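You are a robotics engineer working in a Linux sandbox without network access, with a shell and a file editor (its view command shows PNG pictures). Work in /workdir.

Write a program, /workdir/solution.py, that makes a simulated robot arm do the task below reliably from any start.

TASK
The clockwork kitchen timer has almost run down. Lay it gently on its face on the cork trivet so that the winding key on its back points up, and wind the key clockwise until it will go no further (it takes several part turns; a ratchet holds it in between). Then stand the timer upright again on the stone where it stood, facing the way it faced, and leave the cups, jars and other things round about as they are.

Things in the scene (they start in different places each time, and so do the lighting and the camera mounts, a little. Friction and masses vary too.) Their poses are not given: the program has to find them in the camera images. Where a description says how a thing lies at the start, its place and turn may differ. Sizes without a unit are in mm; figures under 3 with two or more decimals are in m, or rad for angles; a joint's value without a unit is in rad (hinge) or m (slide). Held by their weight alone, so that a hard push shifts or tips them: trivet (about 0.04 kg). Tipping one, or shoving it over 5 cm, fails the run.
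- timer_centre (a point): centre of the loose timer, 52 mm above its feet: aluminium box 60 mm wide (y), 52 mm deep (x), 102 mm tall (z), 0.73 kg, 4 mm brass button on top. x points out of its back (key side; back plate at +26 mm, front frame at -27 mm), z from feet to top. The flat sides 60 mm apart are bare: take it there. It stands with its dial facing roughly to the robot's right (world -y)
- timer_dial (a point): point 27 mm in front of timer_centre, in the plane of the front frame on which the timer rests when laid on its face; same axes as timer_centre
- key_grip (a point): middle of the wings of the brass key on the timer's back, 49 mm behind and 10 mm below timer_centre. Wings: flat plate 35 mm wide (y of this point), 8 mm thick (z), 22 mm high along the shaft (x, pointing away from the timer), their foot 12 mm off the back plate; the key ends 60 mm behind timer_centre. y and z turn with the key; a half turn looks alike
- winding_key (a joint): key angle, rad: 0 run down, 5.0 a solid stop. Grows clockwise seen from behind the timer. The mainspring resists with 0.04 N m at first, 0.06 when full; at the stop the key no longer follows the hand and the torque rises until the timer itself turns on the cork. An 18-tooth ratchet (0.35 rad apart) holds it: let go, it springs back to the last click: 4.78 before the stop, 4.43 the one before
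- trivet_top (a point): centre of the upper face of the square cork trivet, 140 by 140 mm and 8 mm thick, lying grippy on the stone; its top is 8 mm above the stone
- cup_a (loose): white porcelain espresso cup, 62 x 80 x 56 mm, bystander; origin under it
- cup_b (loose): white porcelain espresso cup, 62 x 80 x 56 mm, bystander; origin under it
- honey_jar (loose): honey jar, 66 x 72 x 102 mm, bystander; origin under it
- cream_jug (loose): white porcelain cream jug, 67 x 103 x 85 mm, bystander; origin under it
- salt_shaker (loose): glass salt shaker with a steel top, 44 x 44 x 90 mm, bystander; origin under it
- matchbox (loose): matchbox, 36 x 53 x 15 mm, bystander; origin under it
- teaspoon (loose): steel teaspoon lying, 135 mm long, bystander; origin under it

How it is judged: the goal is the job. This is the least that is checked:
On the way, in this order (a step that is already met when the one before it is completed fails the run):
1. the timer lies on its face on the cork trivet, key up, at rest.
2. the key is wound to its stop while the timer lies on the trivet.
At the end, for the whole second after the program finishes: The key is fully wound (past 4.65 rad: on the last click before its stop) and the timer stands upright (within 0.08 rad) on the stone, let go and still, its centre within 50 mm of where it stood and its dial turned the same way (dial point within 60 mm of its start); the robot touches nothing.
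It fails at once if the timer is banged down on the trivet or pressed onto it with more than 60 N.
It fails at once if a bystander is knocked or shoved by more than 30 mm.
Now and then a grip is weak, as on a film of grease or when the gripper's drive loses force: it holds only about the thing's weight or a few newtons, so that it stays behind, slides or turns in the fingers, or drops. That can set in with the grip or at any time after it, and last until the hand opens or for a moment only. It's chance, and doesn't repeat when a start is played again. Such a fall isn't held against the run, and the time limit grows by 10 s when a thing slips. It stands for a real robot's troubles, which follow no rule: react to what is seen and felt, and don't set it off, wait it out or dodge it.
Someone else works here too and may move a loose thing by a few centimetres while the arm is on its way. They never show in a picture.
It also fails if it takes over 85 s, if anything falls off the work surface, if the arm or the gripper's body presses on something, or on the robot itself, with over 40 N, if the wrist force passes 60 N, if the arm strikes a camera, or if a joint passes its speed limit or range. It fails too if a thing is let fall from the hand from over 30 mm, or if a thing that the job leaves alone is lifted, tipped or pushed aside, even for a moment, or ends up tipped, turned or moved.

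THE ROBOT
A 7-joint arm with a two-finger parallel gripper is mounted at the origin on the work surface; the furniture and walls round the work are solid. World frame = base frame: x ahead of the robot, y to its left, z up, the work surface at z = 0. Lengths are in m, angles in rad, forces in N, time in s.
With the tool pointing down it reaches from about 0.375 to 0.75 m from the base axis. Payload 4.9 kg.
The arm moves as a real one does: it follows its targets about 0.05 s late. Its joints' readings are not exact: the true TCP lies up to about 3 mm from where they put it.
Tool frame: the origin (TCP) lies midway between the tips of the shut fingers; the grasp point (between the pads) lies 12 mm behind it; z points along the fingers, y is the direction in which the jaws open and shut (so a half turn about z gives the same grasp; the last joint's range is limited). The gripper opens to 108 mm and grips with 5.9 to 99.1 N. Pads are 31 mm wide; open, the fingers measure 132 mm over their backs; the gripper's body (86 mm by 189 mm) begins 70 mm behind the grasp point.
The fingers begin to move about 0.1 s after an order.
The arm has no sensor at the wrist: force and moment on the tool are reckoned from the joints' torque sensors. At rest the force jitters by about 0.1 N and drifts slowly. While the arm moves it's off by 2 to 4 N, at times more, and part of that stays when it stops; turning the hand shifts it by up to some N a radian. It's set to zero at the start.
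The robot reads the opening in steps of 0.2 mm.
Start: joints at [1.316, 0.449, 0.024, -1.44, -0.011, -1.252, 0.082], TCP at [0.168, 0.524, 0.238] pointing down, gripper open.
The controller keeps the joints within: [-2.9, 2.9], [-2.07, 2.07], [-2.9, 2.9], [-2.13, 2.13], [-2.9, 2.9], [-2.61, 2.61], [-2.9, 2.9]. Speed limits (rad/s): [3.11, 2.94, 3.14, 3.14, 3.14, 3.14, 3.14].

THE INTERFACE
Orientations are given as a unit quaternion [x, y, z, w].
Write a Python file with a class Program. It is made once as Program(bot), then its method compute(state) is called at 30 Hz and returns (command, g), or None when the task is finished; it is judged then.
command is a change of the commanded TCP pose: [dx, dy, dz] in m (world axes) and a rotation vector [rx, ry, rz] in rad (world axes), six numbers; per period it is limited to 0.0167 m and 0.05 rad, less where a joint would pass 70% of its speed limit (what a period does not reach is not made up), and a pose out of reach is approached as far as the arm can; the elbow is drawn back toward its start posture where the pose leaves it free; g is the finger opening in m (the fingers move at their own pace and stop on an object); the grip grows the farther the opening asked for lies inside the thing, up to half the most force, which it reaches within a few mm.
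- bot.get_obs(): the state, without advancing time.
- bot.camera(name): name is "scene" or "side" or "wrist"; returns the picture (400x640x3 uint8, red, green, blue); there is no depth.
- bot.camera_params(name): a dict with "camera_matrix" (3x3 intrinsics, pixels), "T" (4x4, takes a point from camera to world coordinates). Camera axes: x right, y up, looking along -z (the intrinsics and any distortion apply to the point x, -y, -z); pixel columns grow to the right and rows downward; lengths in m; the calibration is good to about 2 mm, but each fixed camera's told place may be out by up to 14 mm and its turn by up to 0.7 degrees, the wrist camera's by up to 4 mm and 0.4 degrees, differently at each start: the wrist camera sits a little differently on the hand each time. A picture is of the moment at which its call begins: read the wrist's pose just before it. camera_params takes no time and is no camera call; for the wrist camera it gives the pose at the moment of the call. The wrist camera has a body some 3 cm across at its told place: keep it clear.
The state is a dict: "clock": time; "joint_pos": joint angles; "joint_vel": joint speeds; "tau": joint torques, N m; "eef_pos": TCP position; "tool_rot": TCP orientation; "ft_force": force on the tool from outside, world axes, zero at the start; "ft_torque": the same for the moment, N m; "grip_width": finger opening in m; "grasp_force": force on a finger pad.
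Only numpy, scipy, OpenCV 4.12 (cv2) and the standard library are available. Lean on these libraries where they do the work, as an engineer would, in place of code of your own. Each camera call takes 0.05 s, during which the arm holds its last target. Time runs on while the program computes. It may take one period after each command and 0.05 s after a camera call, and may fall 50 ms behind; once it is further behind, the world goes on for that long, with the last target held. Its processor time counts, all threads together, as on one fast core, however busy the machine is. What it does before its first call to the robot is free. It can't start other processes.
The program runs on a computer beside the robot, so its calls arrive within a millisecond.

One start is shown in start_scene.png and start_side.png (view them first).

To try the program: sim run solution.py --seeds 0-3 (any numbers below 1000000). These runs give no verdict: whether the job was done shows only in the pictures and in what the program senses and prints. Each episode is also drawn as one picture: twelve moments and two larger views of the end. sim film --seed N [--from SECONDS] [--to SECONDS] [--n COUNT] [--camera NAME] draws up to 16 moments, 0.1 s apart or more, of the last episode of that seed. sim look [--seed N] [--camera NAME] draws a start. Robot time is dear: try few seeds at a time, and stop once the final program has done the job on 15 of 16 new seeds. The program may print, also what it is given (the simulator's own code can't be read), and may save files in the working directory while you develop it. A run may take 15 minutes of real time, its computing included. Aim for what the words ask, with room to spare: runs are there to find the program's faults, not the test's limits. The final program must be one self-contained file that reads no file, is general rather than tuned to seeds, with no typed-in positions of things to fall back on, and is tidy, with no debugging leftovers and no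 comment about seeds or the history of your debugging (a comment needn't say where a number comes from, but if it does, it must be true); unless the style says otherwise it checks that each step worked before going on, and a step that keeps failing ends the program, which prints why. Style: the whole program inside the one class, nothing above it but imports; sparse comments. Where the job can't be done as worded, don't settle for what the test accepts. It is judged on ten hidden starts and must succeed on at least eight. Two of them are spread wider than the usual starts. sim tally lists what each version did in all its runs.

View /workdir/start_scene.png

View /workdir/start_side.png

```bash
cd /workdir; ls -la; sim --help; sim run --help; sim look --help; sim film --help; nproc; python3 -V
```

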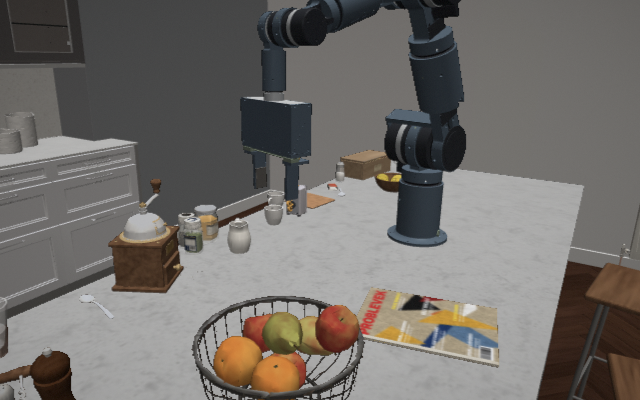

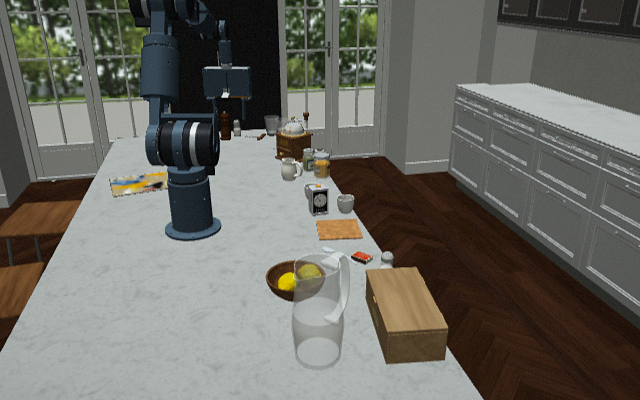

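```text
total 756
drwxr-xr-x  3 agent agent   4096 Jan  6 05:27 .
drwxr-xr-x 23 root  root    4096 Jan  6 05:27 ..
drwxr-xr-x  2 agent agent   4096 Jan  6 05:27 pics
-rw-r--r--  1 agent agent 319221 Jan  1  1970 start_scene.png
-rw-r--r--  1 agent agent 441721 Jan  1  1970 start_side.png
usage: sim [-h] {run,look,film,tally} ...

positional arguments:
  {run,look,film,tally}

options:
  -h, --help            show this help message and exit
usage: sim run [-h] [--seeds SEEDS] [--film] program

positional arguments:
  program

options:
  -h, --help     show this help message and exit
  --seeds SEEDS
  --film
usage: sim look [-h] [--seed SEED] [--camera CAMERA]

options:
  -h, --help       show this help message and exit
  --seed SEED
  --camera CAMERA
usage: sim film [-h] [--seed SEED] [--from START] [--to STOP] [--n N]
                [--camera CAMERA]

options:
  -h, --help       show this help message and exit
  --seed SEED
  --from START
  --to STOP
  --n N
  --camera CAMERA
4
Python 3.13.15
```

```bash
cd /workdir; sim look --seed 0 --camera wrist; sim look --seed 1 --camera side; sim look --seed 2; ls pics; python3 -c "import cv2,scipy,numpy;print(cv2.__version__,scipy.__version__,numpy.__version__)"; pip list 2>/dev/null
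```

```text
picture: /workdir/pics/look_1.png
picture: /workdir/pics/look_2.png
picture: /workdir/pics/look_3.png
look_1.png
look_2.png
look_3.png
4.12.0 1.16.1 2.3.5
```

View /workdir/pics/look_1.png

View /workdir/pics/look_2.png

View /workdir/pics/look_3.png

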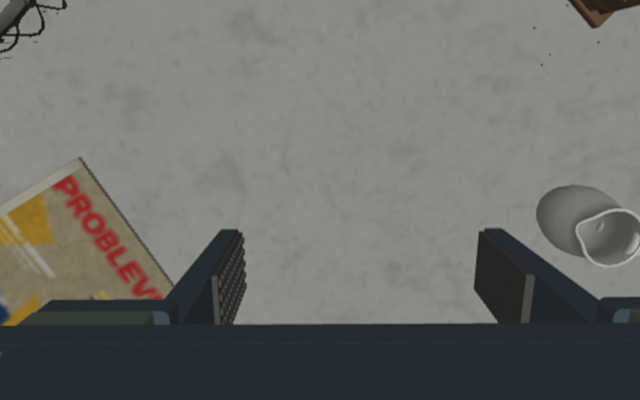

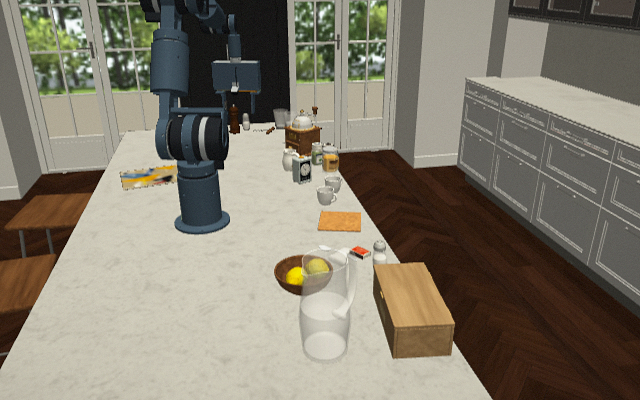

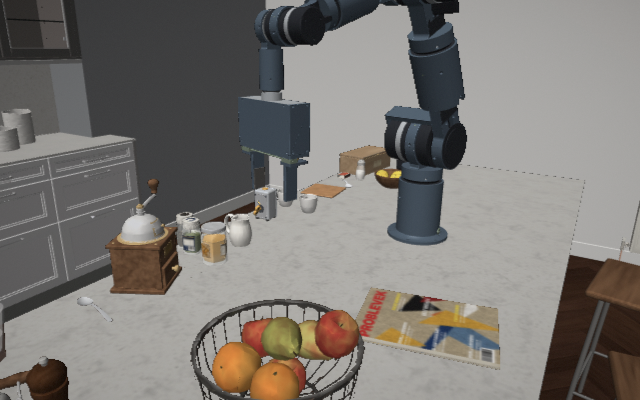

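```bash
mkdir -p /workdir/dev/d; cd /workdir; cat > dev/probe.py <<'E'
import numpy as np, cv2, pickle, time
from scipy.spatial.transform import Rotation as R
class Program:
    def __init__(s,bot):
        s.bot=bot; s.log=[]; s.pics=[]; s.gen=s.run(); 
    def snap(s,n):
        st=s.bot.get_obs(); p=s.bot.camera_params(n); im=s.bot.camera(n); s.pics.append((n,st,p,im))
    def move(s,p,r,T):
        p0,r0=s.p.copy(),s.r; n=int(T*30); rv=(r*r0.inv()).as_rotvec()
        for i in range(n+10):
            u=min(1,(i+1)/n); u=u*u*(3-2*u)
            pn=p0+u*(np.array(p)-p0); rn=R.from_rotvec(u*rv)*r0
            yield np.r_[pn-s.p,(rn*s.r.inv()).as_rotvec()],0.108
            s.p,s.r=pn,rn
    def run(s):
        st=s.bot.get_obs(); print(st)
        for n in('scene','side','wrist'): print(n,s.bot.camera_params(n)); s.snap(n)
        s.p=np.array(st['eef_pos']); s.r=R.from_quat(st['tool_rot']); r0=s.r
        print(r0.as_matrix())
        for p,a in [((0.35,0.35,0.3),-0.5),((0.45,0.15,0.3),-1.0),((0.45,-0.05,0.3),-1.3),((0.45,-0.25,0.3),-1.6)]:
            yield from s.move(p,R.from_euler('z',a)*r0,1.5)
            s.snap('wrist'); print(s.bot.get_obs()['joint_pos'],s.bot.get_obs()['eef_pos'])
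        s.snap('scene');s.snap('side')
        pickle.dump((s.log,s.pics),open('dev/d/probe_%d.pkl'%int(time.time()*10),'wb'))
    def compute(s,st):
        s.log.append(st)
        return next(s.gen,None)
E
sim run dev/probe.py --seeds 0; ls dev/d
```

```text
seed 0: ran (9.08 s)
  peaks (forces smoothed over 0.04 s; joint_speed as a share of its limit): {'wrist_N': 1.07, 'joint_speed': 0.14}
  printed:
    {'clock': 0.0, 'joint_pos': array([ 1.31616967,  0.44930243,  0.02440548, -1.44055825, -0.01105301,
           -1.25240748,  0.08165726]), 'joint_vel': array([-2.25977158e-03, -9.65775797e-04, -1.87489241e-03, -4.30394007e-05,
            1.00710940e-03,  3.45319976e-03,  3.79966653e-04]), 'tau': array([-4.82833327e-02, -4.39812396e+01, -2.01847906e+00,  1.48207109e+01,
           -8.65990708e-01, -3.15993556e-03,  4.35300988e-02]), 'eef_pos': array([0.16809138, 0.5234579 , 0.23832457]), 'tool_rot': array([ 8.08038582e-01,  5.89129505e-01, -2.38516765e-04,  1.37187165e-04]), 'ft_force': array([0., 0., 0.]), 'ft_torque': array([-0.00392745, -0.00254042, -0.00590751]), 'grasp_force': 0.0, 'grip_width': 0.107545}
    scene {'camera_matrix': array([[469.33881157,   0.        , 310.72308657],
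           [  0.        , 469.33881157, 194.39923833],
           [  0.        ,   0.        ,   1.        ]]), 'T': array([[-0.86363346,  0.13243281, -0.48641422, -0.43000997],
           [-0.5035416 , -0.27283457,  0.81976043,  1.33871942],
           [-0.02414744,  0.95290233,  0.30231449,  0.54638159],
           [ 0.        ,  0.        ,  0.        ,  1.        ]])}
    side {'camera_matrix': array([[512.59326354,   0.        , 315.58894796],
           [  0.        , 512.59326354, 199.02922685],
           [  0.        ,   0.        ,   1.        ]]), 'T': array([[ 0.97888902,  0.10145238, -0.17743646,  0.07300811],
           [-0.20252667,  0.36441612, -0.90894655, -1.61667335],
           [-0.02755408,  0.92569342,  0.37726976,  0.73634956],
           [ 0.        ,  0.        ,  0.        ,  1.        ]])}
    wrist {'camera_matrix': array([[431.41357198,   0.        , 325.48468419],
           [  0.        , 431.41357198, 196.04345918],
           [  0.        ,   0.        ,   1.        ]]), 'T': array([[ 0.95222163,  0.29535438,  0.07771581,  0.17600162],
           [-0.30540534,  0.92190118,  0.23838159,  0.60277834],
           [-0.00123925, -0.25072693,  0.96805706,  0.42835823],
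           [ 0.        ,  0.        ,  0.        ,  1.        ]])}
    [[ 3.05852739e-01  9.52078806e-01 -2.23819484e-04]
     [ 9.52078675e-01 -3.05852815e-01 -5.02739573e-04]
     [-5.47103511e-04 -5.93294829e-05 -9.99999849e-01]]
    [ 0.95890242  0.33087122 -0.12810893 -1.45509613  0.04297794 -1.3584094
      0.06763755] [0.34965489 0.35059067 0.30026312]
    [ 0.5660587   0.30765387 -0.21428066 -1.49717226  0.06655419 -1.34425388
      0.08548872] [0.44989875 0.15073298 0.30012803]
    [ 0.16892687  0.26835157 -0.24499891 -1.55194411  0.06665349 -1.32967124
     -0.04458236] [ 0.45018065 -0.0493186   0.30014815]
    [-0.29642002  0.39032836 -0.19570133 -1.3798817   0.07582021 -1.3791935
     -0.15331164] [ 0.45021983 -0.24925253  0.30023925]
seed 0 drawn, picture: /workdir/pics/film_1_0.png
1 run
probe_17992133684.pkl
```

```bash
cd /workdir; cat > dev/v.py <<'E'
import pickle,glob,cv2,numpy as np,sys
from scipy.spatial.transform import Rotation as R
np.set_printoptions(precision=4,suppress=True)
log,pics=pickle.load(open(sorted(glob.glob('dev/d/probe*'))[-1],'rb'))
ims=[p[3] for p in pics if p[0]=='wrist'][1:]
cv2.imwrite('dev/o.png',np.vstack([np.hstack(ims[:2]),np.hstack(ims[2:4])])[...,::-1])
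for n,st,p,im in pics:
    if n=='wrist':
        H=np.eye(4);H[:3,:3]=R.from_quat(st['tool_rot']).as_matrix();H[:3,3]=st['eef_pos']
        print(np.linalg.inv(H)@p['T'])
E
python3 dev/v.py
```

View /workdir/dev/o.png

View /workdir/pics/film_1_0.png

```text
[[ 0.0005  0.9682  0.2502  0.0778]
 [ 1.     -0.0008  0.001  -0.0168]
 [ 0.0012  0.2502 -0.9682 -0.1901]
 [ 0.      0.      0.      1.    ]]
[[ 0.0005  0.9682  0.2502  0.0778]
 [ 1.     -0.0008  0.0011 -0.0168]
 [ 0.0012  0.2502 -0.9682 -0.1901]
 [ 0.      0.      0.      1.    ]]
[[ 0.0005  0.9682  0.2503  0.0778]
 [ 1.     -0.0007  0.001  -0.0167]
 [ 0.0012  0.2503 -0.9682 -0.1901]
 [ 0.      0.      0.      1.    ]]
[[ 0.0004  0.9682  0.2503  0.0778]
 [ 1.     -0.0007  0.001  -0.0167]
 [ 0.0012  0.2503 -0.9682 -0.1901]
 [ 0.      0.      0.      1.    ]]
[[ 0.0003  0.9682  0.2503  0.0778]
 [ 1.     -0.0006  0.0011 -0.0167]
 [ 0.0012  0.2503 -0.9682 -0.1901]
 [ 0.      0.      0.      1.    ]]
```

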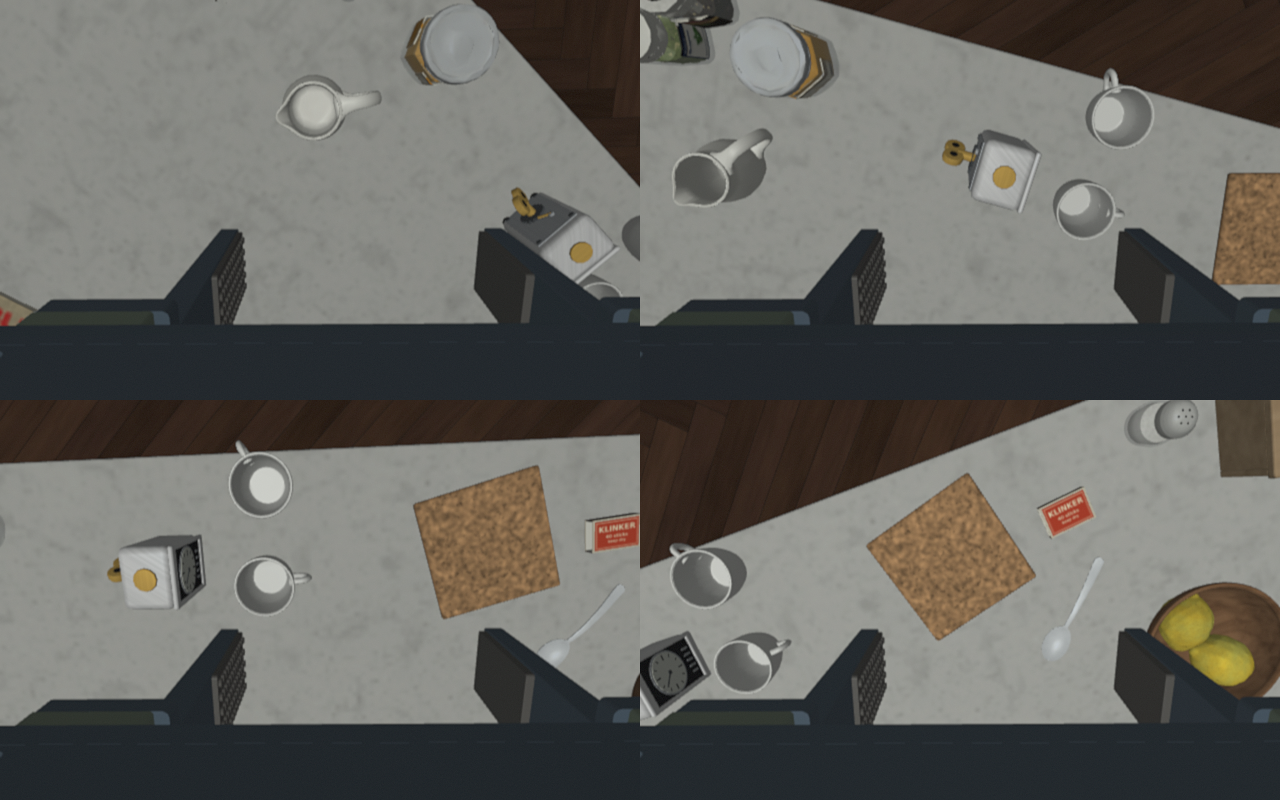

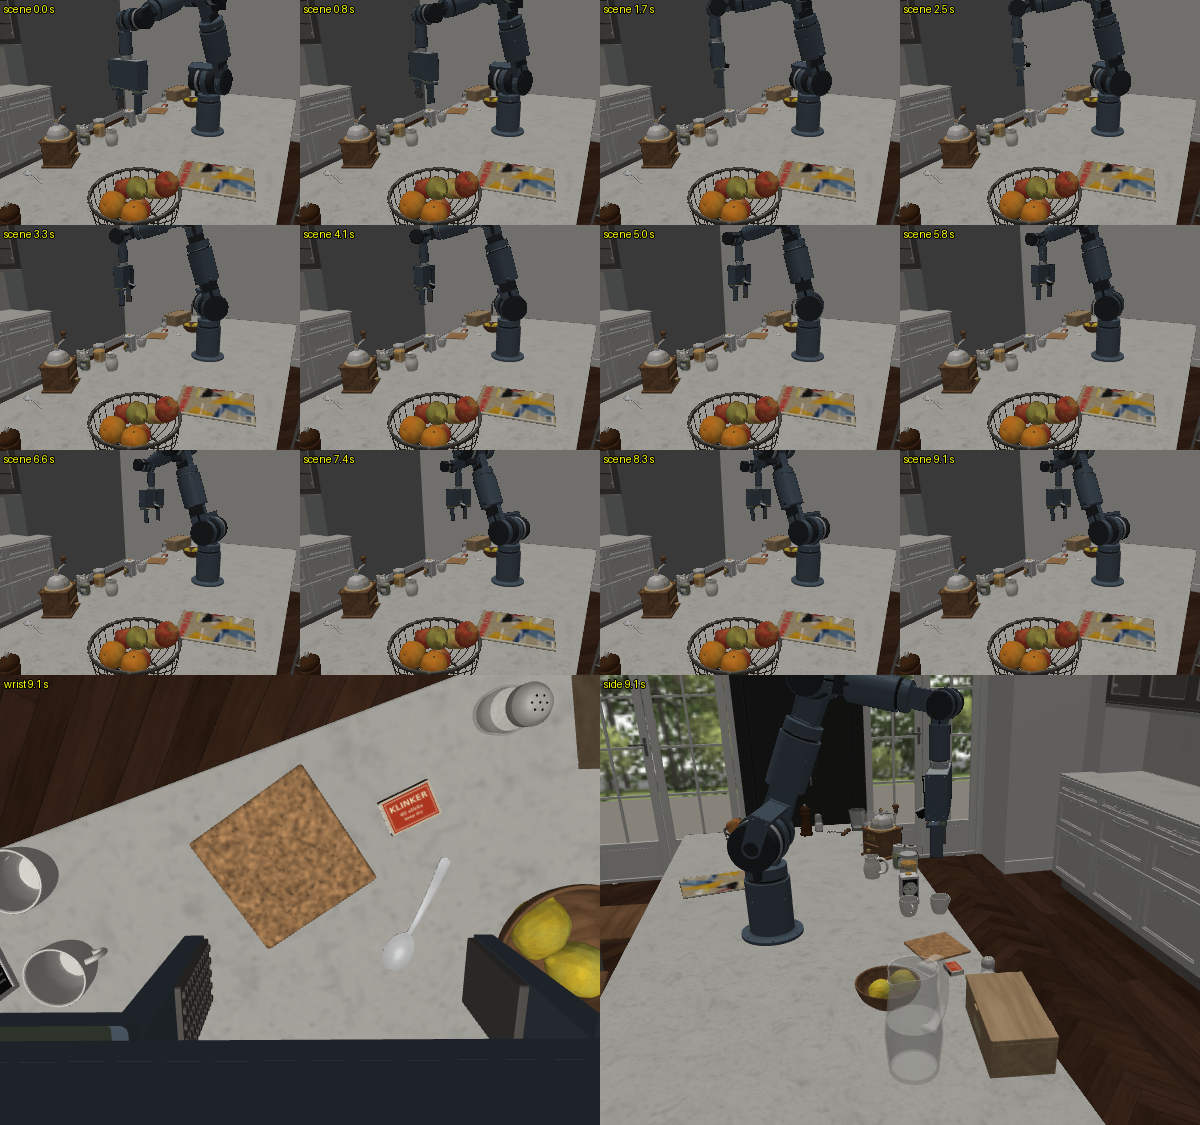

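```bash
cd /workdir; cat > dev/probe2.py <<'E'
import numpy as np, cv2, pickle, time
from scipy.spatial.transform import Rotation as R
def tool(az,tilt):
    return R.from_euler('z',az)*R.from_euler('y',tilt)*R.from_euler('x',np.pi)
class Program:
    def __init__(s,bot):
        s.bot=bot; s.log=[]; s.pics=[]; s.gen=s.run(); 
    def snap(s,n):
        st=s.bot.get_obs(); p=s.bot.camera_params(n); im=s.bot.camera(n); s.pics.append((n,st,p,im)); return p,im
    def move(s,p,r,T,g=0.108):
        p0,r0=s.p.copy(),s.r; n=int(T*30); rv=(r*r0.inv()).as_rotvec()
        for i in range(n+8):
            u=min(1,(i+1)/n); u=u*u*(3-2*u)
            pn=p0+u*(np.array(p)-p0); rn=R.from_rotvec(u*rv)*r0
            yield np.r_[pn-s.p,(rn*s.r.inv()).as_rotvec()],g
            s.p,s.r=pn,rn
    def run(s):
        st=s.bot.get_obs()
        for n in('scene','side','wrist'): s.snap(n)
        s.p=np.array(st['eef_pos']); s.r=R.from_quat(st['tool_rot'])
        yield from s.move((0.44,0.1,0.40),tool(0,0),2.0)
        s.snap('wrist')
        yield from s.move((0.44,-0.2,0.40),tool(0,0),1.2)
        s.snap('wrist')
        pickle.dump((s.log,s.pics),open('dev/d/surv_%d.pkl'%int(time.time()*1000),'wb'))
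    def compute(s,st):
        s.log.append(st)
        return next(s.gen,None)
E
sim run dev/probe2.py --seeds 0-11 | grep -v drawn | head -20
cat > dev/v2.py <<'E'
import pickle,glob,cv2,numpy as np,sys
out=[]
for f in sorted(glob.glob('dev/d/surv*')):
    log,pics=pickle.load(open(f,'rb'))
    ys,xs=np.meshgrid(np.arange(0.5,-0.6,-0.0015),np.arange(0.75,0.28,-0.0015))
    P=np.stack([xs,ys,0*xs],-1); o=[]
    for n,st,p,im in pics[3:]:
        T=p['T'];c=(P-T[:3,3])@T[:3,:3]*[1,-1,-1];u=c@p['camera_matrix'].T;u=(u[...,:2]/u[...,2:]).astype('f4')
        o.append(cv2.remap(im,u[...,0],u[...,1],1))
    a=np.where((ys>-0.12)[...,None],o[0],o[1]).copy()
    for y in np.arange(-.5,.5,.1):
        for x in np.arange(.3,.75,.1): cv2.circle(a,(int((.5-y)/.0015),int((.75-x)/.0015)),2 if abs(y)>.01 else 4,(255,0,0),-1)
    out.append(a)
for k in range(2):
  cv2.imwrite(f'dev/o{k}.png',np.vstack([np.hstack(out[i:i+2]) for i in range(6*k,6*k+6,2)])[...,::-1])
E
python3 dev/v2.py
```

View /workdir/dev/o0.png

View /workdir/dev/o1.png

```text
seed 0: ran (5.28 s)
  peaks (forces smoothed over 0.04 s; joint_speed as a share of its limit): {'wrist_N': 1.6, 'joint_speed': 0.28}
seed 1: ran (5.28 s)
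  peaks (forces smoothed over 0.04 s; joint_speed as a share of its limit): {'wrist_N': 1.6, 'joint_speed': 0.28}
seed 2: ran (5.28 s)
  peaks (forces smoothed over 0.04 s; joint_speed as a share of its limit): {'wrist_N': 1.6, 'joint_speed': 0.28}
seed 3: ran (5.28 s)
  peaks (forces smoothed over 0.04 s; joint_speed as a share of its limit): {'wrist_N': 1.6, 'joint_speed': 0.28}
seed 4: ran (5.28 s)
  peaks (forces smoothed over 0.04 s; joint_speed as a share of its limit): {'wrist_N': 1.6, 'joint_speed': 0.28}
seed 5: ran (5.28 s)
  peaks (forces smoothed over 0.04 s; joint_speed as a share of its limit): {'wrist_N': 1.6, 'joint_speed': 0.28}
seed 6: ran (5.28 s)
  peaks (forces smoothed over 0.04 s; joint_speed as a share of its limit): {'wrist_N': 1.6, 'joint_speed': 0.28}
seed 7: ran (5.28 s)
  peaks (forces smoothed over 0.04 s; joint_speed as a share of its limit): {'wrist_N': 1.6, 'joint_speed': 0.28}
seed 8: ran (5.28 s)
  peaks (forces smoothed over 0.04 s; joint_speed as a share of its limit): {'wrist_N': 1.6, 'joint_speed': 0.28}
seed 9: ran (5.28 s)
  peaks (forces smoothed over 0.04 s; joint_speed as a share of its limit): {'wrist_N': 1.6, 'joint_speed': 0.28}
```

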